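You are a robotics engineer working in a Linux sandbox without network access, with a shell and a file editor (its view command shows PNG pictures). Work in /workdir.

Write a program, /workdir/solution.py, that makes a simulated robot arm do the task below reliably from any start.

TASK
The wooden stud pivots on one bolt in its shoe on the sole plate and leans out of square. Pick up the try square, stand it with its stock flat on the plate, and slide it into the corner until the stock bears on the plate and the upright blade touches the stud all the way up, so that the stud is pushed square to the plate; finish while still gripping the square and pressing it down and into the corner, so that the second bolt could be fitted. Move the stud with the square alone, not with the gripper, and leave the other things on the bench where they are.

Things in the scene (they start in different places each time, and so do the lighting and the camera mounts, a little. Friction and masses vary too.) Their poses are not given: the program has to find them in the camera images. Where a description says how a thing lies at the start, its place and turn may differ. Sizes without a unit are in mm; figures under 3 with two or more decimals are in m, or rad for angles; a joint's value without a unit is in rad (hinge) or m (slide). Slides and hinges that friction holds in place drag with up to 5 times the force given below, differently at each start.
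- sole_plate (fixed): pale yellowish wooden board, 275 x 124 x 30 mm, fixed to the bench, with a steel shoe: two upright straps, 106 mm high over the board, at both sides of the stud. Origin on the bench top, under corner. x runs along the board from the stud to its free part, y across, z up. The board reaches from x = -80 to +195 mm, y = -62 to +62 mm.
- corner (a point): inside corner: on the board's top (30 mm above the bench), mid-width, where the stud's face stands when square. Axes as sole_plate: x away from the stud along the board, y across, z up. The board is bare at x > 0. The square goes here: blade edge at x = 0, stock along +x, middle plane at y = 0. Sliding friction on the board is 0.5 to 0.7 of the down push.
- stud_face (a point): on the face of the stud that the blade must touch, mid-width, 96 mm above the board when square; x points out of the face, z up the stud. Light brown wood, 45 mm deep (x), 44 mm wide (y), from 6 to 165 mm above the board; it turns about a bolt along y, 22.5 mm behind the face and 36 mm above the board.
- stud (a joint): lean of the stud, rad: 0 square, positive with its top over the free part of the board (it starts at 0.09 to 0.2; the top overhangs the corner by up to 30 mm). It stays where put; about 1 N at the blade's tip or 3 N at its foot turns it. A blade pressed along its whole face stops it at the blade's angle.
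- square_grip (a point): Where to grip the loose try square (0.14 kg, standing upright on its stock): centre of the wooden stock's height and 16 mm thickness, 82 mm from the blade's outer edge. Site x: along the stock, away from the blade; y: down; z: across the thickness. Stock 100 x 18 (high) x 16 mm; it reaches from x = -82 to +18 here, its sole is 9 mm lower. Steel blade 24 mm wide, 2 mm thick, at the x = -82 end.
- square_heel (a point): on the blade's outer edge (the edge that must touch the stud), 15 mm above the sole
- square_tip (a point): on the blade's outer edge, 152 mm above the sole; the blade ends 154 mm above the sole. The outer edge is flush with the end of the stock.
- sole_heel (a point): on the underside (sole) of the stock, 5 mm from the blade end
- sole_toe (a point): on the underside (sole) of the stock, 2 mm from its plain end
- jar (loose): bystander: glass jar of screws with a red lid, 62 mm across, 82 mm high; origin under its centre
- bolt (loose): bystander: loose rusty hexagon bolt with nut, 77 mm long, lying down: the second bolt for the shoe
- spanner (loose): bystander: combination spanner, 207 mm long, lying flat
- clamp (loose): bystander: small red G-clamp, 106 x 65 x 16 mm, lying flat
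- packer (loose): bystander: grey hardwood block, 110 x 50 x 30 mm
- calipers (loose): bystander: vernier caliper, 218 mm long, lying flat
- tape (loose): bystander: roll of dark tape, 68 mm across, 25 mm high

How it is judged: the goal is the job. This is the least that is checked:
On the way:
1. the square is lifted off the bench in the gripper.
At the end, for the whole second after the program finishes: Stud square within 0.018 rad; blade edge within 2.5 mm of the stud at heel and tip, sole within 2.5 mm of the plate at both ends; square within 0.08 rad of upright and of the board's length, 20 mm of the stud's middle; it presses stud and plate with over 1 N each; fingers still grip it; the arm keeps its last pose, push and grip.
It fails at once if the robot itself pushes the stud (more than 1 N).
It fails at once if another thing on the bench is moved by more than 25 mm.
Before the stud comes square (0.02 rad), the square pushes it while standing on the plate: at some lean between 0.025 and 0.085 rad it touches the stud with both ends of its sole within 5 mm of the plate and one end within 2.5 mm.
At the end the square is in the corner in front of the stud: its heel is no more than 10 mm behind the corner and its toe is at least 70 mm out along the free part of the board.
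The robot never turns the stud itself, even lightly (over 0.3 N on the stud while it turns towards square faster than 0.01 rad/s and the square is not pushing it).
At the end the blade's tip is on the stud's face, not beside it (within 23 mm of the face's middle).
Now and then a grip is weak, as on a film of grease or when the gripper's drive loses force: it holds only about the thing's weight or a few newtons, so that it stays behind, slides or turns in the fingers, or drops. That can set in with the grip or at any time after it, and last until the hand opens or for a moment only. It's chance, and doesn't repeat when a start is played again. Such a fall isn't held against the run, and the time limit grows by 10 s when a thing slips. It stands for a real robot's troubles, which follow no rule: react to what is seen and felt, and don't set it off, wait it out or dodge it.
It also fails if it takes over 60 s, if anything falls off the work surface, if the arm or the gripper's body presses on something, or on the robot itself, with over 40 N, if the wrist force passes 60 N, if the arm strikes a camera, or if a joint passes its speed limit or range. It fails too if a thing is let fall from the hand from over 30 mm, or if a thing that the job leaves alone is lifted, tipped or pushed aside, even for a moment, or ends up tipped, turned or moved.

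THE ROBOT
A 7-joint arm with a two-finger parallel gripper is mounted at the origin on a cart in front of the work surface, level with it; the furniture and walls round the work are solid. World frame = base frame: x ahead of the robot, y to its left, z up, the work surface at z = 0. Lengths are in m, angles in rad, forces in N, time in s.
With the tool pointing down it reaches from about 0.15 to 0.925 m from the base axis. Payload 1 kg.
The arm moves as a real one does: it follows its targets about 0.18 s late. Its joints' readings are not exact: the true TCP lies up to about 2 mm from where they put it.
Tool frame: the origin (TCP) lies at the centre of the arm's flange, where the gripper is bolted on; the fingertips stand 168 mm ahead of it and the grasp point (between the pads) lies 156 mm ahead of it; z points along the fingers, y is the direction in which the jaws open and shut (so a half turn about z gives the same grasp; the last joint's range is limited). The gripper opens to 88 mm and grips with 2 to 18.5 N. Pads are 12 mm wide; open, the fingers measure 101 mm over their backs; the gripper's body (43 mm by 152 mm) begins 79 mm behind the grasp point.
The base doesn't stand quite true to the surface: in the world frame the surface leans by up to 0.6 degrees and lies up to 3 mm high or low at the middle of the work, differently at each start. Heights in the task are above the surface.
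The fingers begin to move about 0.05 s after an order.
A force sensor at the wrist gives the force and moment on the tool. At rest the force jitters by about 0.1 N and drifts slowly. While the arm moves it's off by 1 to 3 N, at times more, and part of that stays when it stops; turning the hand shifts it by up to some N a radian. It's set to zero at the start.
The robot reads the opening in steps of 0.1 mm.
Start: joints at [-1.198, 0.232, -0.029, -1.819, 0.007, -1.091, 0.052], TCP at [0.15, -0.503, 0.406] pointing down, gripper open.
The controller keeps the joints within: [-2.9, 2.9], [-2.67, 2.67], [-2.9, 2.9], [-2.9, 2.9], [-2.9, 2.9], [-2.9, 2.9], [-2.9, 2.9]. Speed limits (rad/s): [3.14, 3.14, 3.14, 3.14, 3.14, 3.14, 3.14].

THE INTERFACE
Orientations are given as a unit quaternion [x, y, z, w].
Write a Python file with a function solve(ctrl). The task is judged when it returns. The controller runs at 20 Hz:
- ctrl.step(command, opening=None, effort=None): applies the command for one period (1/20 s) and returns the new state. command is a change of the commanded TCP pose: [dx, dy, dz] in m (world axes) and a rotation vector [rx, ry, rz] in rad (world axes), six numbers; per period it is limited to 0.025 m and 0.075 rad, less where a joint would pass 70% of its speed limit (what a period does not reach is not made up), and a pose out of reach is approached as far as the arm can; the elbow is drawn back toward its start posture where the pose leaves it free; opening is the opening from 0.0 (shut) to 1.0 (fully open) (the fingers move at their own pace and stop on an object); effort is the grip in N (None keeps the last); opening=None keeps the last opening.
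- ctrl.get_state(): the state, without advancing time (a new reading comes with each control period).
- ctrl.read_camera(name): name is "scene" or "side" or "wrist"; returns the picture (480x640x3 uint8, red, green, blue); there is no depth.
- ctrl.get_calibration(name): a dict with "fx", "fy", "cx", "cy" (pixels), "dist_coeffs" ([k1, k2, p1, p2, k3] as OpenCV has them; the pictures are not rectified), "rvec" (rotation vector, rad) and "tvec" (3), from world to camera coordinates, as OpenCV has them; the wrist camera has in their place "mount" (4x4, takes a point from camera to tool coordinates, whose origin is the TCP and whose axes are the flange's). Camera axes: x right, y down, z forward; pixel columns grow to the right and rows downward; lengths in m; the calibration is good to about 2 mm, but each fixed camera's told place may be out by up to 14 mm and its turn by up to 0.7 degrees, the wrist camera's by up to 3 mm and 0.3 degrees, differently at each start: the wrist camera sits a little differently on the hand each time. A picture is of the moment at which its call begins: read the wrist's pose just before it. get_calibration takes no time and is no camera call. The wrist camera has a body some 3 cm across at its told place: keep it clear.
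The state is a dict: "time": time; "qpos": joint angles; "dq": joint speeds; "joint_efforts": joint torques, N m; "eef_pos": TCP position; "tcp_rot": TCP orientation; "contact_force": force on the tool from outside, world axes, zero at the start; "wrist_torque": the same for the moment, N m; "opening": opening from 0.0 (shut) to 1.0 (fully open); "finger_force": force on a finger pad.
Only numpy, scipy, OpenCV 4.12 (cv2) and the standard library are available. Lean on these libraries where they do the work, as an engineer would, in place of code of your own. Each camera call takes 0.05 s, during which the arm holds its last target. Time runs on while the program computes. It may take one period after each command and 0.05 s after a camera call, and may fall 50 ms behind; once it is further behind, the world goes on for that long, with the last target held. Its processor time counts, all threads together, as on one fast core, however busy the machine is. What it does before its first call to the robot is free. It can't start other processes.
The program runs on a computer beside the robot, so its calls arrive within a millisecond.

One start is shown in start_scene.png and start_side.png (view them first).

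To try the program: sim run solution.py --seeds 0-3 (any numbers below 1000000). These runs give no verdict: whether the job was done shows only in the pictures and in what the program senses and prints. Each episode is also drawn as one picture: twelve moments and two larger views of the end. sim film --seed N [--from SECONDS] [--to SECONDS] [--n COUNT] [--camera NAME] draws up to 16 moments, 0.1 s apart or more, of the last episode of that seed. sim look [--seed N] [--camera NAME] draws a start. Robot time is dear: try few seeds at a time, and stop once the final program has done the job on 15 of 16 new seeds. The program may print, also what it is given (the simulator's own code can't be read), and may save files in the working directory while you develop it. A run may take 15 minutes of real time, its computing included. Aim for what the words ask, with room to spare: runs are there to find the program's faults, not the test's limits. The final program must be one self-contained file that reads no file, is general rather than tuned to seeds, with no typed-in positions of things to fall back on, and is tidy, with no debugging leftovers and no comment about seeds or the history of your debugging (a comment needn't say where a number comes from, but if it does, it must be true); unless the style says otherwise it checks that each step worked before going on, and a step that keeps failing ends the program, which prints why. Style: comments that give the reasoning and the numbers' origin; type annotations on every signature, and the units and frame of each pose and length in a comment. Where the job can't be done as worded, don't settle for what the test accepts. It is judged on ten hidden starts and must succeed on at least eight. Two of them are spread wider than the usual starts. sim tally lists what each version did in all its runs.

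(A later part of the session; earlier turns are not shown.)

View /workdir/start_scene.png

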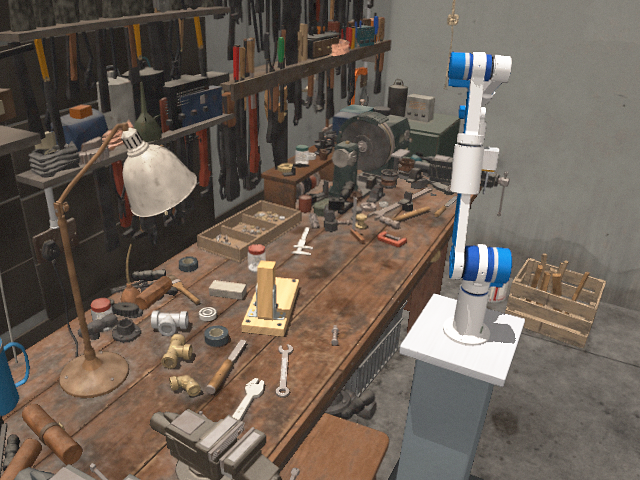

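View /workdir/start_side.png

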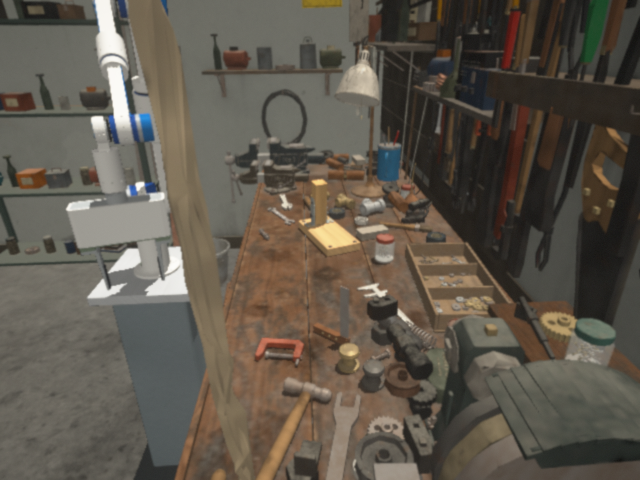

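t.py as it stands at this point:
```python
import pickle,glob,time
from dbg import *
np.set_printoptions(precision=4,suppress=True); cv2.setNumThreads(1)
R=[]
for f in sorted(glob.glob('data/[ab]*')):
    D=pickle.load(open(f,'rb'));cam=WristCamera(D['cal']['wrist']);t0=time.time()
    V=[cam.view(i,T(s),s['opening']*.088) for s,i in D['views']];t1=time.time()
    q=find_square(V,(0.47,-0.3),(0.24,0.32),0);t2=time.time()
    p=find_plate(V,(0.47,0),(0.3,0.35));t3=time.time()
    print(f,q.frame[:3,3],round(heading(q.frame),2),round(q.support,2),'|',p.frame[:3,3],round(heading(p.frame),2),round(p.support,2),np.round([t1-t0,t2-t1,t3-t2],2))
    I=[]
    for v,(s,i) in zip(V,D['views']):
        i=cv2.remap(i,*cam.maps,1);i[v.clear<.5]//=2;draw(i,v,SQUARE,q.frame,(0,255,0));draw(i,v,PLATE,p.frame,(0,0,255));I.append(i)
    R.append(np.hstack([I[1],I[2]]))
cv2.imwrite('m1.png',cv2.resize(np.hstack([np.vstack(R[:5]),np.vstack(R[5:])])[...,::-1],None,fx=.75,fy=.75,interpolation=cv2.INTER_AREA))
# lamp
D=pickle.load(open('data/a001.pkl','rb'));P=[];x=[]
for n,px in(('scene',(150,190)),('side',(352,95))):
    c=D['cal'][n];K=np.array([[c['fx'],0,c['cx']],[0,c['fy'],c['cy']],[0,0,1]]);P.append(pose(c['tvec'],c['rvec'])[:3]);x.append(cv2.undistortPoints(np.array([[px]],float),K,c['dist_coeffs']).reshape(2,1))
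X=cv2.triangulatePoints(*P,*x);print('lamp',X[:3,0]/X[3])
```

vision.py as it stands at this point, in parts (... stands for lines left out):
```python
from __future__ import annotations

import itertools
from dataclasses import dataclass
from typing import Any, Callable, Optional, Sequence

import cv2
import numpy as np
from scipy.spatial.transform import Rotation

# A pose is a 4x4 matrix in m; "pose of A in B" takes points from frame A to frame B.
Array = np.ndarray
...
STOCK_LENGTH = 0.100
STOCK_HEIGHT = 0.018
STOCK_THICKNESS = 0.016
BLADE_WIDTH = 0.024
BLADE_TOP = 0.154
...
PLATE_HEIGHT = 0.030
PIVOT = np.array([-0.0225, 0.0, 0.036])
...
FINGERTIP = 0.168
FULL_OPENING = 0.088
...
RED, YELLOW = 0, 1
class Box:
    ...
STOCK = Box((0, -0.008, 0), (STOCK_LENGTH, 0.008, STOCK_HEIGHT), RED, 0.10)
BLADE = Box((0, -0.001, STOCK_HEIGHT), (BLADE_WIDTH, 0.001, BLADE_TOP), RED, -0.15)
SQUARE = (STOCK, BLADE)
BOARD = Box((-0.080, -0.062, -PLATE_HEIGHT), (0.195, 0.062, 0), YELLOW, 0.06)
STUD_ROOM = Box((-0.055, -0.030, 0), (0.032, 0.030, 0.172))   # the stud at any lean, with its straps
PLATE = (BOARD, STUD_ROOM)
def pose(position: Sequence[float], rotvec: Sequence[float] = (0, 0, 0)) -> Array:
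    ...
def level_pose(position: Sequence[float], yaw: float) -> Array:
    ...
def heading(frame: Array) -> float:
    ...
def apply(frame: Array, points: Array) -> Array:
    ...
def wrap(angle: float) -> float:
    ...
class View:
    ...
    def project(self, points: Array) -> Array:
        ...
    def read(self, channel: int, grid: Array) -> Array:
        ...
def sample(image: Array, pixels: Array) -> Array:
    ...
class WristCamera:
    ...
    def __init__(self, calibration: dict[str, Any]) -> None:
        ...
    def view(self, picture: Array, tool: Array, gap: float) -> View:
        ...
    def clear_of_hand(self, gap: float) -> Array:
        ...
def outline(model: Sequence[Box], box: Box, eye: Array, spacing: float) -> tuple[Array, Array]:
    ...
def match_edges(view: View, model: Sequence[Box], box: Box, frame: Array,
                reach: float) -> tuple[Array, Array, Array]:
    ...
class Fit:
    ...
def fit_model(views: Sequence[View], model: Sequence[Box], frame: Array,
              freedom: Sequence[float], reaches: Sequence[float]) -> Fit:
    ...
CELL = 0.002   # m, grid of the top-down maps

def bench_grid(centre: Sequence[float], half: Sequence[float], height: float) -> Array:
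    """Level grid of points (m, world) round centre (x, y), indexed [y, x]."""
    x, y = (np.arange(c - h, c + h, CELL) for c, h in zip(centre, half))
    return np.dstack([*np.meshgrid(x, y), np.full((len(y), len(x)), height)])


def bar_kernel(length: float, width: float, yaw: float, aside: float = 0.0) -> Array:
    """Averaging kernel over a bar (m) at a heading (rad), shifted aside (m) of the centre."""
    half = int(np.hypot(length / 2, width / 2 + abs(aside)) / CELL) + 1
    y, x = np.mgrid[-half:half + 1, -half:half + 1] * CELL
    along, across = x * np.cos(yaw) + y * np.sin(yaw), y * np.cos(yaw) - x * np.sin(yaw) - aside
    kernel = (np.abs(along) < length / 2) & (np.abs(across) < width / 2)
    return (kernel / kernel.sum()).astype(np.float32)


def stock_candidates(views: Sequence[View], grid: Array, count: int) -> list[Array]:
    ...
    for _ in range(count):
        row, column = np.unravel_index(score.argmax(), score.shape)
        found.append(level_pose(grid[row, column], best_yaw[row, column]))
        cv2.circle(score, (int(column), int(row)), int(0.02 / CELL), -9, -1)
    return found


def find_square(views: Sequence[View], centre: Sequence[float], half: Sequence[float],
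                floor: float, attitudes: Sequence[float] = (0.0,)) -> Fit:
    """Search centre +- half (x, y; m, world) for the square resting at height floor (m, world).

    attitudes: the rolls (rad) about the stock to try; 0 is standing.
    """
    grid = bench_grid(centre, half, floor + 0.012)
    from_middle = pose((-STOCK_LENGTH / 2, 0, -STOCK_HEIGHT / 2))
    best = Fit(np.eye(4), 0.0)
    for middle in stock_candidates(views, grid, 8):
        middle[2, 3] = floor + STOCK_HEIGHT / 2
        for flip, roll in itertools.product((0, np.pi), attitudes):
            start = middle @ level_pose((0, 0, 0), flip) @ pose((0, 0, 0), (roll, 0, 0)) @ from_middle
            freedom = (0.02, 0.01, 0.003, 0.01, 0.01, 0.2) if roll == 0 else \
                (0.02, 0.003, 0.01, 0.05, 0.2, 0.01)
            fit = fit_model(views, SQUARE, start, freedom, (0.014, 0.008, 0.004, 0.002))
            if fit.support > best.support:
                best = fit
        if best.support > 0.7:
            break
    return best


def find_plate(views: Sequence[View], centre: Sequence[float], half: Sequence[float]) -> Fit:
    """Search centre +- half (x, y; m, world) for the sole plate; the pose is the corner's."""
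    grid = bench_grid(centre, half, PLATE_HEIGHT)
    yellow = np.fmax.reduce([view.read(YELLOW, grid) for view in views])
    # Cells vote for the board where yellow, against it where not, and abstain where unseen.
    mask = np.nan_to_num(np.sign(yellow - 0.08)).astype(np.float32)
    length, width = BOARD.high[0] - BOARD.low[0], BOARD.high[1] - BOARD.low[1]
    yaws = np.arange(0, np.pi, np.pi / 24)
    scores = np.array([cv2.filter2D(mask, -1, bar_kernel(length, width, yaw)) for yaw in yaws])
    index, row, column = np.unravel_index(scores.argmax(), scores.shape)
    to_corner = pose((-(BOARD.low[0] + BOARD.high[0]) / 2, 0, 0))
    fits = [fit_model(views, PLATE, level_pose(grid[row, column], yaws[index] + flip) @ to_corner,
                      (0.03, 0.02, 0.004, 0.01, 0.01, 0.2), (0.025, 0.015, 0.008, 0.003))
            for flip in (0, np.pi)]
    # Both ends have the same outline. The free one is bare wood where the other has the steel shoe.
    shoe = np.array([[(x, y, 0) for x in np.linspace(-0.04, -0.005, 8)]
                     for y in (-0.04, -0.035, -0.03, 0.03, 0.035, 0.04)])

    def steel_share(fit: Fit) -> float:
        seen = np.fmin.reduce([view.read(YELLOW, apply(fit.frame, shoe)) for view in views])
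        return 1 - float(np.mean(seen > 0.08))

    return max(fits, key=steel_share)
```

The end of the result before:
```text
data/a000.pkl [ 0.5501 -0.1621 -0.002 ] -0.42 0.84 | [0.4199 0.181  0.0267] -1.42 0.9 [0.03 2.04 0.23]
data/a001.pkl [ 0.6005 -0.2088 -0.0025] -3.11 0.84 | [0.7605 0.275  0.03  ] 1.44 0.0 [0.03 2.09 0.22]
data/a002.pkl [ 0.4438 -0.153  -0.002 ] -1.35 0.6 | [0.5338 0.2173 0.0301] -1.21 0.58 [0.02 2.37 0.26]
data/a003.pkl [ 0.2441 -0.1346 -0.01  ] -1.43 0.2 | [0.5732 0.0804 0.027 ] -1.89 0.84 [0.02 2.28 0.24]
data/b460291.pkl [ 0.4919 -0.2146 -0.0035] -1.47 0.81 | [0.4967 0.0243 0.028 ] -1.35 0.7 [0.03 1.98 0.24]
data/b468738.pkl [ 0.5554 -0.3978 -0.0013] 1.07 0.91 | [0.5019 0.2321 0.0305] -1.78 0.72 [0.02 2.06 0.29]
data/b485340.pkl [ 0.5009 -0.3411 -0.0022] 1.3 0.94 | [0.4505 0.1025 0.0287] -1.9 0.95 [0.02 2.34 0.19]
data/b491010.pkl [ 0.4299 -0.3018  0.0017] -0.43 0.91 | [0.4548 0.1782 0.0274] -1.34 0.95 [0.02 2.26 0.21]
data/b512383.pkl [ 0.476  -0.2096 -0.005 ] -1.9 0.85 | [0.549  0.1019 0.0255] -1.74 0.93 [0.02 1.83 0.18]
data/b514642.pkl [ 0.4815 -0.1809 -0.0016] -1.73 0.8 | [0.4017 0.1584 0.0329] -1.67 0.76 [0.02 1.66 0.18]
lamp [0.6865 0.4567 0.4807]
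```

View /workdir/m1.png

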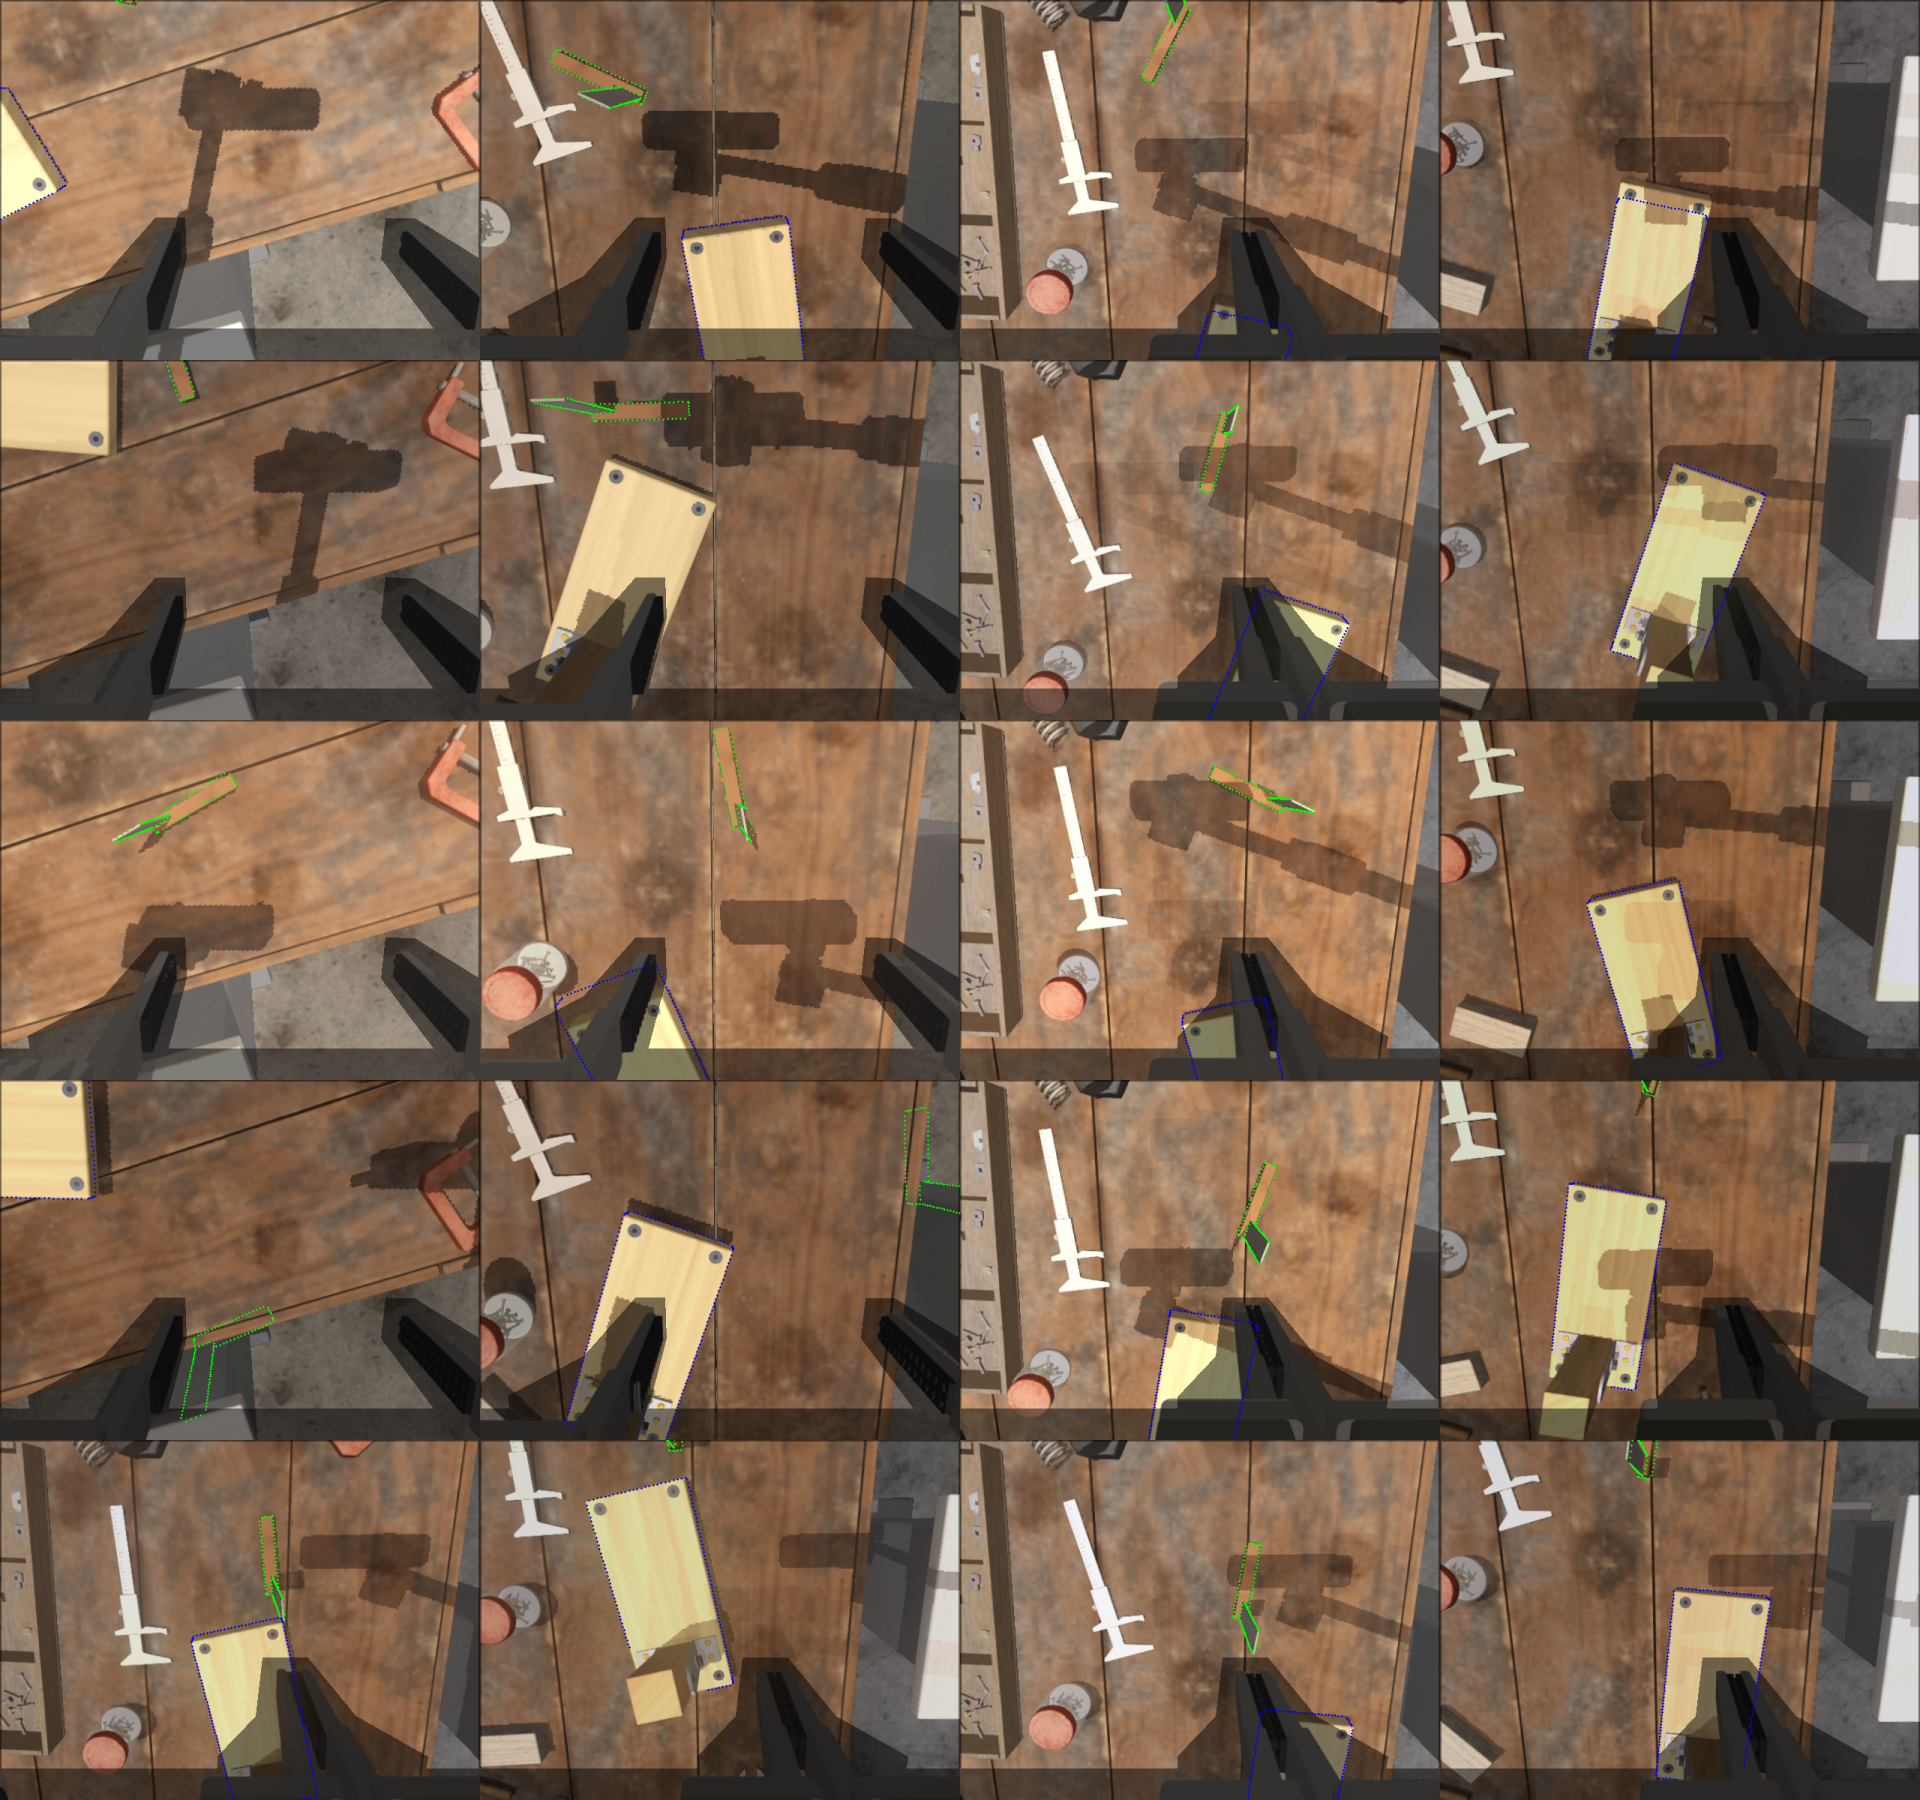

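```bash
cd /workdir; python3 - <<'E'
s=open('vision.py').read()
a=s.index("def bar_kernel");b=s.index("def find_square")
s=s[:a]+'''def turned_maps(image: Array, grid: Array, count: int) -> Iterator[tuple[Array, Array]]:
    """Copies of a top-down map with their rows along count headings that span a half turn.

    With each comes the pose (world) of its first cell, with x along the rows.
    """
    size = int(np.hypot(*image.shape))
    middle = (grid[0, 0] + grid[-1, -1]) / 2
    for yaw in np.arange(count) * np.pi / count:
        origin = level_pose(middle, yaw) @ pose((-size * CELL / 2, -size * CELL / 2, 0))
        to_map = np.column_stack([origin[:2, :2], (origin[:2, 3] - grid[0, 0, :2]) / CELL])
        yield cv2.warpAffine(image, to_map, (size, size), borderValue=np.nan,
                             flags=cv2.INTER_LINEAR | cv2.WARP_INVERSE_MAP), origin


def stock_candidates(views: Sequence[View], grid: Array, count: int) -> list[Array]:
    """Level poses (world) of the middles of the most stock-like red bars on a grid, best first."""
    peaks = []
    for view in views:
        red = view.read(RED, grid)
        if np.isnan(red).all():
            continue
        # Anything greyer than the usual bench counts as bench, or the wood between two grey
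        # tools would pass for a red bar. The bench's blotches are soft and the stock's edges
        # sharp, so a bar is scored by the weaker of the steps along its two sides.
        for turned, origin in turned_maps(np.maximum(red, np.nanmedian(red)), grid, 36):
            across = cv2.patchNaNs(turned[2:] - turned[:-2], 0)
            steps = np.clip(across, -0.08, 0.08) - np.clip(across, -0.03, 0.03)
            sides = cv2.blur(steps, (int(STOCK_LENGTH / CELL), 5))
            score = np.minimum(sides[:-10], -sides[10:])   # 10 cells: its top and a bit of a side
            for _ in range(3):
                _, value, _, (column, row) = cv2.minMaxLoc(score)
                peaks.append((value, origin @ pose((column * CELL, (row + 6) * CELL, 0))))
                cv2.circle(score, (column, row), int(STOCK_LENGTH / CELL), 0, -1)
    found: list[Array] = []
    for _, frame in sorted(peaks, key=lambda peak: -peak[0]):
        if len(found) < count and all(np.linalg.norm((frame - f)[:3, 3]) > 0.012 for f in found):
            found.append(frame)
    return found


'''+s[b:]
s=s.replace("Callable, Optional","Callable, Iterator, Optional").replace("stock_candidates(views, grid, 8)","stock_candidates(views, grid, 16)")
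a=s.index("    length, width =");b=s.index("    to_corner")
s=s[:a]+'''    size = tuple(int((BOARD.high[axis] - BOARD.low[axis]) / CELL) for axis in (0, 1))
    peaks = []
    for turned, origin in turned_maps(mask, grid, 24):
        _, value, _, (column, row) = cv2.minMaxLoc(cv2.blur(cv2.patchNaNs(turned, 0), size))
        peaks.append((value, origin @ pose((column * CELL, row * CELL, 0))))
    middle = max(peaks, key=lambda peak: peak[0])[1]
'''+s[b:]
s=s.replace("level_pose(grid[row, column], yaws[index] + flip) @ to_corner","middle @ level_pose((0, 0, 0), flip) @ to_corner")
s=s.replace("to_map, (size, size), borderValue=np.nan,","to_map, (size, size), borderValue=np.nan,")
open('vision.py','w').write(s)
E
python3 t.py
cat > robot.py <<'E'


# ------------------------------------------------------------------ the arm
PERIOD = 0.05       # s
FULL_GRIP = 18.5    # N


class Failure(Exception):
    """A step did not work; the text says why."""


def hand_pose(place: Array) -> Array:
    """Tool pose (world) for a place: fingertips' x, y, z (m, world), then yaw, pitch, roll (rad).

    With no pitch or roll the fingers point down and the camera's side has the heading yaw.
    """
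    result = np.eye(4)
    result[:3, :3] = Rotation.from_euler("ZYX", place[3:] + (0, 0, np.pi)).as_matrix()
    result[:3, 3] = place[:3] - FINGERTIP * result[:3, 2]
    return result


def place_at(tips: Sequence[float], yaw: float, pitch: float = 0.0, roll: float = 0.0) -> Array:
    """A place (see hand_pose) with the yaw unwound to what the last joint can reach.

    That joint is at the middle of its range when the yaw points away from the base. It stops
    0.24 rad short of a half turn; the controller makes up the rest with the elbow.
    """
    outward = np.arctan2(tips[1], tips[0])
    return np.array([*tips, outward + wrap(yaw - outward), pitch, roll])


class Arm:
    """Motion, touch and sight on top of the controller."""

    def __init__(self, ctrl: Any) -> None:
        self.ctrl = ctrl
        self.camera = WristCamera(ctrl.get_calibration("wrist"))
        self.state = ctrl.get_state()
        self.target = np.zeros(6)   # commanded place, see hand_pose
        self.target = self.place()
        self.bias = np.zeros(3)     # N, world

    def tool(self) -> Array:
        """Measured pose of the tool in the world."""
        return pose(self.state["eef_pos"], Rotation.from_quat(self.state["tcp_rot"]).as_rotvec())

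    def place(self) -> Array:
        """Measured place (see hand_pose), with the angles unwound to the commanded ones."""
        tool = self.tool()
        angles = Rotation.from_matrix(tool[:3, :3]).as_euler("ZYX") - (0, 0, np.pi)
        return np.r_[apply(tool, (0, 0, FINGERTIP)), self.target[3:] + wrap(angles - self.target[3:])]

    def gap(self) -> float:
        """Distance between the pads, m."""
        return self.state["opening"] * FULL_OPENING

    def force(self) -> Array:
        """Force on the hand (N, world) since the last tare."""
        return self.state["contact_force"] - self.bias

    def step(self, place: Array, gap: Optional[float] = None) -> None:
        """Command a place (see hand_pose), and a jaw gap (m) if given, for one period."""
        old, new = hand_pose(self.target), hand_pose(place)
        turn = Rotation.from_matrix(new[:3, :3] @ old[:3, :3].T).as_rotvec()
        opening = None if gap is None else gap / FULL_OPENING
        self.state = self.ctrl.step(np.r_[new[:3, 3] - old[:3, 3], turn], opening, FULL_GRIP)
        self.target = np.array(place)

    def wait(self, seconds: float) -> None:
        """Hold the target."""
        for _ in range(round(seconds / PERIOD)):
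            self.step(self.target)

    def tare(self) -> None:
        """Take the present force as zero: the sensor's offset changes with every move."""
        readings = []
        for _ in range(3):
            self.step(self.target)
            readings.append(self.state["contact_force"])
        self.bias = np.mean(readings, 0)

    def look(self) -> View:
        """Take a wrist picture."""
        self.state = self.ctrl.get_state()
        return self.camera.view(self.ctrl.read_camera("wrist"), self.tool(), self.gap())

    def path(self, goal: Array, speed: float, turn_rate: float) -> Array:
        """Places, one per period, to a goal place with peak speeds in m/s and rad/s."""
        change = goal - self.target
        seconds = max(np.linalg.norm(change[:3]) / speed, np.linalg.norm(change[3:]) / turn_rate)
        cruise = max(2, int(np.ceil(seconds / PERIOD)))
        pace = np.convolve(np.ones(cruise), np.ones(min(cruise, 6)))   # trapezoid, 0.3 s ramps
        return self.target + np.cumsum(pace / pace.sum())[:, None] * change

    def move(self, goal: Array, speed: float = 0.3, turn_rate: float = 1.3) -> None:
        """Go to a place through free air, without waiting for the arm to catch up."""
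        for place in self.path(goal, speed, turn_rate):
            self.step(place)

    def settle(self) -> None:
        """Wait for the arm to reach its target, making up what the controller's limits cut off."""
        goal = self.target
        for _ in range(3):
            self.wait(0.35)   # twice the arm's lag
            error = self.place() - goal
            if np.linalg.norm(error[:3]) < 0.003 and np.linalg.norm(error[3:]) < 0.012:
                return
            self.wait(0.2)
            self.target = self.place()
            self.move(goal, 0.1, 0.5)
        raise Failure("the arm does not reach its target")
E
cat > exp.py <<'E'

import pickle
def solve(ctrl):
    np.set_printoptions(precision=4,suppress=True,linewidth=200)
    arm=Arm(ctrl); arm.step(arm.target,0.0); V=[]
    for x,y in ((0.42,-0.45),(0.50,-0.22)):
        arm.move(place_at((x,y,0.37),-np.pi/2)); arm.settle(); V.append(arm.look())
    q=find_square(V,(0.47,-0.33),(0.24,0.32),0); print(q,arm.state['time'])
    f=q.frame; arm.step(arm.target,0.045)
    W=[]
    for x,z in ((0.02,0.20),(0.07,0.19),(0.066,0.06)):
        arm.move(place_at(apply(f,(x,0,z)),heading(f))); arm.settle(); W.append(arm.look())
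        q=fit_model(W,SQUARE,f,(.01,.01,.003,.005,.005,.05),(.006,.003,.002)); f=q.frame; print(f[:3,3],heading(f),q.support,arm.state['time'])
    arm.move(place_at(apply(f,(.062,0,.008)),heading(f)),.1); arm.settle(); arm.tare()
    def log(n=''): print(n,round(arm.state['time'],2),(arm.target[:3]*1e3).round(2),(arm.place()[:3]*1e3).round(2),arm.force().round(2),arm.state['wrist_torque'].round(3),round(arm.gap()*1e3,2),round(arm.state['finger_force'],1))
    while arm.force()[2]<4:
        arm.step(arm.target-(0,0,.0003,0,0,0)); log()
    for i in range(8): arm.step(arm.target); log('h')
    z=arm.place()[2]; g=arm.target.copy(); g[2]=z+.004; arm.move(g); arm.wait(.4); log('up')
    for i in range(12): arm.step(arm.target,0); log('c')
    arm.tare(); ims=[(arm.state,ctrl.read_camera('wrist'))]
    for i in range(60):
        arm.step(arm.target-(0,0,.0001,0,0,0)); log('p')
        if arm.force()[2]>32: break
    for i in range(20): arm.step(arm.target); i%3 or log('h')
    ims.append((arm.state,ctrl.read_camera('wrist')))
    arm.move(g+(0,0,.02,0,0,0),.05)
    for k in range(3):
        arm.wait(.5); log('lift'); ims.append((arm.state,ctrl.read_camera('wrist')))
    ctrl.step(np.zeros(6),0,2.0)
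    for k in range(4):
        for j in range(2): arm.state=ctrl.step(np.zeros(6))
        log('weak');ims.append((arm.state,ctrl.read_camera('wrist')))
    pickle.dump((ctrl.get_calibration('wrist'),f,ims),open('exp.pkl','wb'))
E
cat vision.py robot.py exp.py > dev.py; sim run dev.py --seeds 4
```

```text
data/a000.pkl [ 0.5499 -0.1621 -0.0016] -0.42 0.92 | [0.4199 0.181  0.0267] -1.42 0.9 [0.04 0.19 0.06]
data/a001.pkl [ 0.6006 -0.2088 -0.0035] -3.11 0.84 | [-0.0485 -0.462   0.03  ] 0.0 0.0 [0.04 0.3  0.08]
data/a002.pkl [ 0.4441 -0.1533 -0.0013] -1.37 0.58 | [0.5337 0.2175 0.0301] -1.21 0.59 [0.03 0.75 0.06]
data/a003.pkl [ 0.4737 -0.4887 -0.0053] 1.42 0.86 | [0.5732 0.0804 0.027 ] -1.89 0.84 [0.02 0.18 0.06]
data/b460291.pkl [ 0.4919 -0.2145 -0.0035] -1.47 0.81 | [0.4967 0.0243 0.028 ] -1.35 0.7 [0.02 0.18 0.08]
data/b468738.pkl [ 0.5554 -0.3978 -0.0013] 1.07 0.91 | [0.5019 0.232  0.0305] -1.78 0.72 [0.02 0.21 0.06]
data/b485340.pkl [ 0.5009 -0.3411 -0.0021] 1.29 0.96 | [0.4505 0.1025 0.0287] -1.9 0.95 [0.02 0.19 0.06]
data/b491010.pkl [ 0.4299 -0.3018  0.0017] -0.43 0.91 | [0.4548 0.1782 0.0274] -1.34 0.95 [0.02 0.23 0.08]
data/b512383.pkl [ 0.4759 -0.2096 -0.0049] -1.9 0.85 | [0.549  0.1019 0.0255] -1.74 0.93 [0.02 0.19 0.07]
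data/b514642.pkl [ 0.4815 -0.1809 -0.0016] -1.73 0.82 | [0.4017 0.1584 0.0329] -1.67 0.76 [0.02 0.25 0.06]
lamp [0.6865 0.4567 0.4807]
seed 4: ran (20.73 s, 0.48 s of it while the program computed)
  peaks (forces smoothed over 0.04 s; joint_speed as a share of its limit): {'wrist_N': 21.33, 'joint_speed': 0.43}
  printed:
    Fit(frame=array([[ 0.2894, -0.9572,  0.0112,  0.5004],
           [ 0.9572,  0.2894,  0.0069, -0.3396],
           [-0.0099,  0.0087,  0.9999, -0.0013],
           [ 0.    ,  0.    ,  0.    ,  1.    ]]), support=0.5749296460832868) 3.2
    [ 0.5041 -0.3432 -0.0022] 1.3055587194860871 0.9580042702811105 6.5833
    [ 0.5044 -0.3436 -0.0034] 1.3068629671063268 0.9373775890895298 7.3333
    [ 0.5046 -0.3433 -0.002 ] 1.306421037386632 0.9399341490210557 8.4333
     9.83 [ 520.8  -283.44    5.87] [ 520.08 -283.13    6.25] [ 0.08 -0.01 -0.2 ] [ 0.035 -0.093  0.055] 45.03 0.0
     9.88 [ 520.8  -283.44    5.57] [ 520.24 -283.23    6.28] [-0.19 -0.11  0.07] [ 0.023 -0.106  0.038] 45.03 0.0
     9.93 [ 520.8  -283.44    5.27] [ 520.44 -283.31    6.22] [ 0.02 -0.02 -0.02] [ 0.028 -0.102  0.036] 45.03 0.0
     9.98 [ 520.8  -283.44    4.97] [ 520.6  -283.46    6.11] [ 0.08 -0.18 -0.01] [ 0.029 -0.116  0.045] 45.03 0.0
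     10.03 [ 520.8  -283.44    4.67] [ 520.62 -283.45    5.89] [-0.21  0.06 -0.25] [ 0.037 -0.103  0.035] 45.03 0.0
     10.08 [ 520.8  -283.44    4.37] [ 520.71 -283.5     5.65] [-0.25  0.29 -0.24] [ 0.032 -0.094  0.039] 45.03 0.0
     10.13 [ 520.8  -283.44    4.07] [ 520.79 -283.49    5.39] [-0.17  0.12 -0.14] [ 0.033 -0.098  0.052] 45.03 0.0
     10.18 [ 520.8  -283.44    3.77] [ 520.78 -283.46    5.08] [-0.19  0.26 -0.03] [ 0.044 -0.093  0.028] 45.03 0.0
     10.23 [ 520.8  -283.44    3.47] [ 520.79 -283.53    4.78] [-0.12  0.48 -0.15] [ 0.016 -0.1    0.027] 45.03 0.0
     10.28 [ 520.8  -283.44    3.17] [ 520.84 -283.51    4.49] [-0.22  0.09 -0.09] [ 0.027 -0.101  0.05 ] 45.03 0.0
     10.33 [ 520.8  -283.44    2.87] [ 520.88 -283.55    4.24] [-0.43  0.06 -0.12] [ 0.039 -0.085  0.042] 45.03 0.0
     10.38 [ 520.8  -283.44    2.57] [ 520.86 -283.62    3.92] [-0.21  0.15 -0.12] [ 0.023 -0.096  0.045] 45.03 0.0
     10.43 [ 520.8  -283.44    2.27] [ 520.86 -283.56    3.67] [-0.59  0.3   1.56] [ 0.08  -0.033  0.026] 45.03 0.9
     10.48 [ 520.8  -283.44    1.97] [ 520.9  -283.55    3.6 ] [-1.04  0.67  2.92] [0.154 0.117 0.023] 45.03 1.4
     10.53 [ 520.8  -283.44    1.67] [ 520.95 -283.59    3.62] [-1.51  1.01  4.55] [0.246 0.252 0.015] 45.03 2.3
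    h 10.58 [ 520.8  -283.44    1.67] [ 520.91 -283.63    3.54] [-1.84  1.45  6.17] [0.319 0.362 0.016] 45.03 3.1
    h 10.63 [ 520.8  -283.44    1.67] [ 520.94 -283.6     3.51] [-2.23  1.66  7.14] [0.369 0.447 0.014] 45.03 3.6
    h 10.68 [ 520.8  -283.44    1.67] [ 520.92 -283.58    3.48] [-2.35  1.81  7.68] [0.391 0.481 0.008] 45.03 3.8
    h 10.73 [ 520.8  -283.44    1.67] [ 520.93 -283.59    3.49] [-2.32  1.82  7.89] [0.416 0.495 0.004] 45.03 3.9
    h 10.78 [ 520.8  -283.44    1.67] [ 520.99 -283.55    3.48] [-2.47  1.88  7.94] [0.431 0.506 0.003] 45.03 4.0
    h 10.83 [ 520.8  -283.44    1.67] [ 520.97 -283.64    3.51] [-2.41  1.9   8.08] [ 0.423  0.512 -0.002] 45.03 4.0
    h 10.88 [ 520.8  -283.44    1.67] [ 520.95 -283.57    3.47] [-2.59  1.92  8.13] [0.43  0.526 0.004] 45.03 4.1
    h 10.93 [ 520.8  -283.44    1.67] [ 520.96 -283.6     3.48] [-2.47  2.01  8.12] [0.423 0.526 0.002] 45.03 4.1
    up 11.48 [ 520.8  -283.44    7.48] [ 520.78 -283.61    7.22] [-0.04  0.4  -0.31] [ 0.03  -0.11   0.038] 45.03 0.0
    c 11.53 [ 520.8  -283.44    7.48] [ 520.82 -283.52    7.36] [-0.26  0.38 -0.29] [ 0.038 -0.088  0.042] 45.03 0.0
    c 11.58 [ 520.8  -283.44    7.48] [ 520.81 -283.53    7.45] [-0.24  0.24 -0.29] [ 0.023 -0.099  0.036] 40.91 0.0
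    c 11.63 [ 520.8  -283.44    7.48] [ 520.9  -283.56    7.6 ] [-0.19  0.23 -0.34] [ 0.029 -0.099  0.043] 33.47 0.0
    c 11.68 [ 520.8  -283.44    7.48] [ 520.88 -283.57    7.7 ] [-0.11  0.27 -0.25] [ 0.033 -0.108  0.04 ] 24.7 0.0
    c 11.73 [ 520.8  -283.44    7.48] [ 520.71 -283.48    7.66] [-0.89  0.66 -0.19] [ 0.005 -0.125 -0.014] 15.81 10.3
    c 11.78 [ 520.8  -283.44    7.48] [ 520.8  -283.51    7.72] [-0.08  0.15 -1.36] [ 0.023 -0.09   0.039] 15.81 18.4
    c 11.83 [ 520.8  -283.44    7.48] [ 520.8  -283.43    7.73] [-0.02  0.11 -1.43] [ 0.031 -0.107  0.041] 15.81 18.4
    c 11.88 [ 520.8  -283.44    7.48] [ 520.72 -283.44    7.74] [-0.11  0.19 -1.36] [ 0.03  -0.123  0.037] 15.81 18.4
    c 11.93 [ 520.8  -283.44    7.48] [ 520.69 -283.42    7.79] [-0.05  0.18 -1.36] [ 0.041 -0.112  0.029] 15.81 18.4
    c 11.98 [ 520.8  -283.44    7.48] [ 520.67 -283.39    7.78] [-0.    0.22 -1.46] [ 0.036 -0.108  0.044] 15.81 18.4
    c 12.03 [ 520.8  -283.44    7.48] [ 520.62 -283.42    7.82] [ 0.01  0.1  -1.61] [ 0.035 -0.101  0.048] 15.81 18.4
    c 12.08 [ 520.8  -283.44    7.48] [ 520.67 -283.39    7.88] [ 0.07  0.2  -1.78] [ 0.066 -0.113  0.029] 15.81 18.4
    p 12.33 [ 520.8  -283.44    7.38] [ 520.97 -283.51    8.21] [-0.01  0.03  0.07] [ 0.062 -0.099  0.04 ] 15.81 18.4
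    p 12.38 [ 520.8  -283.44    7.28] [ 521.   -283.61    8.28] [ 0.05 -0.07  0.22] [ 0.063 -0.103  0.042] 15.81 18.4
    p 12.43 [ 520.8  -283.44    7.18] [ 521.05 -283.62    8.32] [-0.07 -0.02  0.07] [ 0.067 -0.117  0.047] 15.81 18.4
    p 12.48 [ 520.8  -283.44    7.08] [ 521.04 -283.61    8.37] [-0.04  0.1  -0.04] [ 0.078 -0.114  0.034] 15.81 18.4
    p 12.53 [ 520.8  -283.44    6.98] [ 521.03 -283.65    8.38] [ 0.04 -0.07  0.14] [ 0.061 -0.132  0.044] 15.81 18.4
    p 12.58 [ 520.8  -283.44    6.88] [ 520.99 -283.6     8.21] [ 0.03  0.03 -0.03] [ 0.06  -0.104  0.046] 15.81 18.4
    p 12.63 [ 520.8  -283.44    6.78] [ 520.93 -283.55    7.97] [-0.04  0.09  0.15] [ 0.074 -0.096  0.054] 15.81 18.4
    p 12.68 [ 520.8  -283.44    6.68] [ 520.91 -283.58    7.79] [0.14 0.11 0.37] [ 0.054 -0.09   0.04 ] 15.81 18.4
    p 12.73 [ 520.8  -283.44    6.58] [ 520.94 -283.63    7.69] [-0.28  0.21  1.57] [ 0.071 -0.044  0.027] 15.81 18.4
    p 12.78 [ 520.8  -283.44    6.48] [ 521.08 -283.69    7.7 ] [-0.28  0.12  1.97] [ 0.081 -0.05   0.03 ] 15.81 18.4
    p 12.83 [ 520.8  -283.44    6.38] [ 521.1  -283.77    7.62] [-0.38  0.22  2.6 ] [ 0.116 -0.006  0.017] 15.81 18.4
    p 12.88 [ 520.8  -283.44    6.28] [ 521.19 -283.82    7.65] [-0.6   0.42  3.38] [0.115 0.021 0.045] 15.81 18.4
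    p 12.93 [ 520.8  -283.44    6.18] [ 521.28 -283.84    7.65] [-0.9   0.42  4.26] [0.155 0.05  0.016] 15.81 18.4
    p 12.98 [ 520.8  -283.44    6.08] [ 521.33 -283.91    7.64] [-0.91  0.58  5.24] [0.167 0.094 0.024] 15.81 18.4
    p 13.03 [ 520.8  -283.44    5.98] [ 521.45 -284.      7.68] [-1.11  0.74  6.04] [0.18  0.113 0.031] 15.81 18.4
    p 13.08 [ 520.8  -283.44    5.88] [ 521.46 -283.99    7.62] [-1.36  0.93  6.97] [0.221 0.149 0.027] 15.81 18.5
    p 13.13 [ 520.8  -283.44    5.78] [ 521.5  -284.03    7.63] [-1.49  0.87  7.79] [0.23 0.17 0.03] 15.81 18.5
    p 13.18 [ 520.8  -283.44    5.68] [ 521.61 -284.06    7.63] [-1.38  0.97  8.11] [0.237 0.195 0.024] 15.81 18.5
    p 13.23 [ 520.8  -283.44    5.58] [ 521.64 -284.15    7.61] [-1.55  1.14  8.48] [0.248 0.206 0.015] 15.81 18.5
    p 13.28 [ 520.8  -283.44    5.48] [ 521.68 -284.22    7.64] [-1.6   1.27  8.95] [0.272 0.215 0.03 ] 15.81 18.5
    p 13.33 [ 520.8  -283.44    5.38] [ 521.75 -284.24    7.64] [-1.8   1.26  9.21] [0.264 0.217 0.026] 15.81 18.5
    p 13.38 [ 520.8  -283.44    5.28] [ 521.76 -284.27    7.6 ] [-1.8   1.39  9.53] [0.274 0.237 0.032] 15.81 18.5
    p 13.43 [ 520.8  -283.44    5.18] [ 521.87 -284.33    7.64] [-1.71  1.48  9.76] [0.292 0.253 0.028] 15.81 18.5
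    p 13.48 [ 520.8  -283.44    5.08] [ 521.92 -284.34    7.6 ] [-1.85  1.37 10.11] [0.284 0.255 0.029] 15.81 18.5
    p 13.53 [ 520.8  -283.44    4.98] [ 521.97 -284.37    7.61] [-1.9   1.37 10.35] [0.297 0.275 0.025] 15.81 18.5
    p 13.58 [ 520.8  -283.44    4.88] [ 522.   -284.45    7.63] [-1.91  1.51 10.76] [0.31  0.285 0.022] 15.81 18.5
    p 13.63 [ 520.8  -283.44    4.78] [ 522.08 -284.42    7.58] [-1.96  1.53 11.1 ] [0.317 0.288 0.026] 15.81 18.5
    p 13.68 [ 520.8  -283.44    4.68] [ 522.12 -284.53    7.6 ] [-2.08  1.7  11.44] [0.336 0.313 0.019] 15.81 18.5
    p 13.73 [ 520.8  -283.44    4.58] [ 522.21 -284.54    7.59] [-2.06  1.59 11.7 ] [0.344 0.306 0.029] 15.81 18.5
    p 13.78 [ 520.8  -283.44    4.48] [ 522.22 -284.58    7.59] [-2.15  1.63 12.06] [0.333 0.326 0.023] 15.81 18.5
    p 13.83 [ 520.8  -283.44    4.38] [ 522.28 -284.62    7.59] [-2.07  1.69 12.39] [0.364 0.351 0.011] 15.81 18.5
    p 13.88 [ 520.8  -283.44    4.28] [ 522.38 -284.63    7.58] [-2.18  1.72 12.7 ] [0.364 0.339 0.017] 15.81 18.5
    p 13.93 [ 520.8  -283.44    4.18] [ 522.43 -284.73    7.61] [-2.21  1.8  13.01] [0.363 0.365 0.025] 15.81 18.5
    p 13.98 [ 520.8  -283.44    4.08] [ 522.45 -284.74    7.56] [-2.29  1.8  13.45] [0.369 0.368 0.011] 15.81 18.5
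    p 14.03 [ 520.8  -283.44    3.98] [ 522.55 -284.81    7.57] [-2.32  1.78 13.74] [0.38  0.386 0.025] 15.81 18.5
    p 14.08 [ 520.8  -283.44    3.88] [ 522.58 -284.8     7.58] [-2.22  1.92 14.01] [0.382 0.384 0.018] 15.81 18.5
    p 14.13 [ 520.8  -283.44    3.78] [ 522.67 -284.91    7.6 ] [-2.38  1.91 14.4 ] [0.405 0.403 0.013] 15.81 18.5
    p 14.18 [ 520.8  -283.44    3.68] [ 522.72 -284.9     7.57] [-2.5   1.88 14.68] [0.4   0.405 0.017] 15.81 18.5
    p 14.23 [ 520.8  -283.44    3.58] [ 522.74 -284.98    7.56] [-2.51  2.   15.01] [0.41  0.422 0.014] 15.81 18.5
    p 14.28 [ 520.8  -283.44    3.48] [ 522.8  -285.01    7.59] [-2.57  1.96 15.21] [0.427 0.438 0.016] 15.81 18.5
    p 14.33 [ 520.8  -283.44    3.38] [ 522.93 -285.02    7.59] [-2.7   2.01 15.43] [0.437 0.445 0.008] 15.81 18.5
    p 14.38 [ 520.8  -283.44    3.28] [ 522.95 -285.02    7.55] [-2.73  2.13 15.96] [0.448 0.458 0.01 ] 15.81 18.5
    p 14.43 [ 520.8  -283.44    3.18] [ 523.   -285.11    7.57] [-2.69  2.1  16.27] [0.45  0.461 0.014] 15.81 18.5
    p 14.48 [ 520.8  -283.44    3.08] [ 523.07 -285.13    7.57] [-2.69  2.18 16.59] [0.447 0.477 0.017] 15.81 18.5
    p 14.53 [ 520.8  -283.44    2.98] [ 523.11 -285.23    7.57] [-2.77  2.23 17.06] [0.459 0.486 0.025] 15.81 18.5
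    p 14.58 [ 520.8  -283.44    2.88] [ 523.16 -285.27    7.53] [-2.82  2.29 17.33] [0.477 0.494 0.019] 15.81 18.5
    p 14.63 [ 520.8  -283.44    2.78] [ 523.19 -285.3     7.54] [-2.93  2.39 17.69] [0.465 0.519 0.021] 15.81 18.5
    p 14.68 [ 520.8  -283.44    2.68] [ 523.28 -285.32    7.53] [-2.97  2.45 17.84] [0.491 0.515 0.018] 15.81 18.5
    p 14.73 [ 520.8  -283.44    2.58] [ 523.33 -285.39    7.54] [-3.03  2.45 18.14] [0.484 0.539 0.019] 15.81 18.5
    p 14.78 [ 520.8  -283.44    2.48] [ 523.41 -285.47    7.58] [-3.08  2.31 18.46] [0.494 0.548 0.012] 15.81 18.5
    p 14.83 [ 520.8  -283.44    2.38] [ 523.44 -285.45    7.54] [-3.17  2.38 18.91] [0.498 0.563 0.011] 15.81 18.5
    p 14.88 [ 520.8  -283.44    2.28] [ 523.53 -285.5     7.58] [-3.11  2.54 19.08] [0.512 0.555 0.012] 15.81 18.5
    p 14.93 [ 520.8  -283.44    2.18] [ 523.56 -285.56    7.54] [-3.25  2.5  19.45] [ 0.534  0.572 -0.001] 15.81 18.5
    p 14.98 [ 520.8  -283.44    2.08] [ 523.61 -285.53    7.51] [-3.22  2.48 19.78] [0.542 0.589 0.022] 15.81 18.5
    p 15.03 [ 520.8  -283.44    1.98] [ 523.64 -285.64    7.52] [-3.35  2.54 20.08] [0.543 0.586 0.   ] 15.81 18.5
    p 15.08 [ 520.8  -283.44    1.88] [ 523.76 -285.66    7.53] [-3.42  2.39 20.41] [0.534 0.618 0.011] 15.81 18.5
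    p 15.13 [ 520.8  -283.44    1.78] [ 523.8  -285.75    7.52] [-3.33  2.51 20.62] [0.547 0.604 0.008] 15.81 18.5
    p 15.18 [ 520.8  -283.44    1.68] [ 523.84 -285.79    7.54] [-3.59  2.45 20.95] [0.561 0.634 0.02 ] 15.81 18.5
    p 15.23 [ 520.8  -283.44    1.58] [ 523.89 -285.83    7.55] [-3.5   2.55 21.39] [0.571 0.638 0.013] 15.81 18.5
    p 15.28 [ 520.8  -283.44    1.48] [ 524.03 -285.82    7.51] [-3.53  2.54 21.69] [ 0.563  0.652 -0.001] 15.81 18.5
    h 15.33 [ 520.8  -283.44    1.48] [ 524.02 -285.9     7.51] [-3.52  2.56 21.86] [ 0.573  0.665 -0.003] 15.81 18.5
    h 15.48 [ 520.8  -283.44    1.48] [ 524.17 -285.95    7.51] [-3.86  2.71 22.37] [0.576 0.674 0.016] 15.81 18.6
    h 15.63 [ 520.8  -283.44    1.48] [ 524.19 -285.97    7.53] [-3.8   2.74 22.43] [0.596 0.675 0.013] 15.81 18.6
    h 15.78 [ 520.8  -283.44    1.48] [ 524.17 -286.01    7.56] [-3.79  2.74 22.48] [0.587 0.677 0.013] 15.81 18.6
    h 15.93 [ 520.8  -283.44    1.48] [ 524.18 -285.97    7.51] [-3.77  2.76 22.45] [0.589 0.672 0.003] 15.81 18.6
    h 16.08 [ 520.8  -283.44    1.48] [ 524.17 -285.93    7.51] [-3.79  2.79 22.56] [ 0.586  0.672 -0.008] 15.81 18.6
    h 16.23 [ 520.8  -283.44    1.48] [ 524.19 -285.95    7.53] [-3.92  2.75 22.45] [0.596 0.672 0.001] 15.81 18.6
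    lift 17.63 [ 520.8  -283.44   27.48] [ 520.9  -283.39   27.73] [-0.06 -0.21 -0.02] [ 0.059 -0.109  0.039] 15.81 18.4
    lift 18.18 [ 520.8  -283.44   27.48] [ 520.92 -283.59   27.9 ] [-0.08 -0.09  0.06] [ 0.071 -0.113  0.04 ] 15.81 18.4
    lift 18.73 [ 520.8  -283.44   27.48] [ 520.97 -283.59   27.95] [-0.   -0.07 -0.02] [ 0.05  -0.101  0.036] 15.81 18.4
    weak 18.93 [ 520.8  -283.44   27.48] [ 521.08 -283.67   28.01] [ 0.07 -0.04  1.05] [ 0.06  -0.113  0.034] 15.94 2.0
    weak 19.08 [ 520.8  -283.44   27.48] [ 521.08 -283.67   28.07] [-0.1  -0.29  0.75] [ 0.016 -0.082  0.029] 15.94 2.0
    weak 19.23 [ 520.8  -283.44   27.48] [ 521.1  -283.73   28.05] [-0.16 -0.15  0.68] [ 0.011 -0.075  0.03 ] 15.94 2.0
    weak 19.38 [ 520.8  -283.44   27.48] [ 521.07 -283.71   28.05] [-0.15 -0.23  0.72] [ 0.019 -0.076  0.041] 15.94 2.0
seed 4 drawn, picture: /workdir/pics/film_15_4.png
1 run
```

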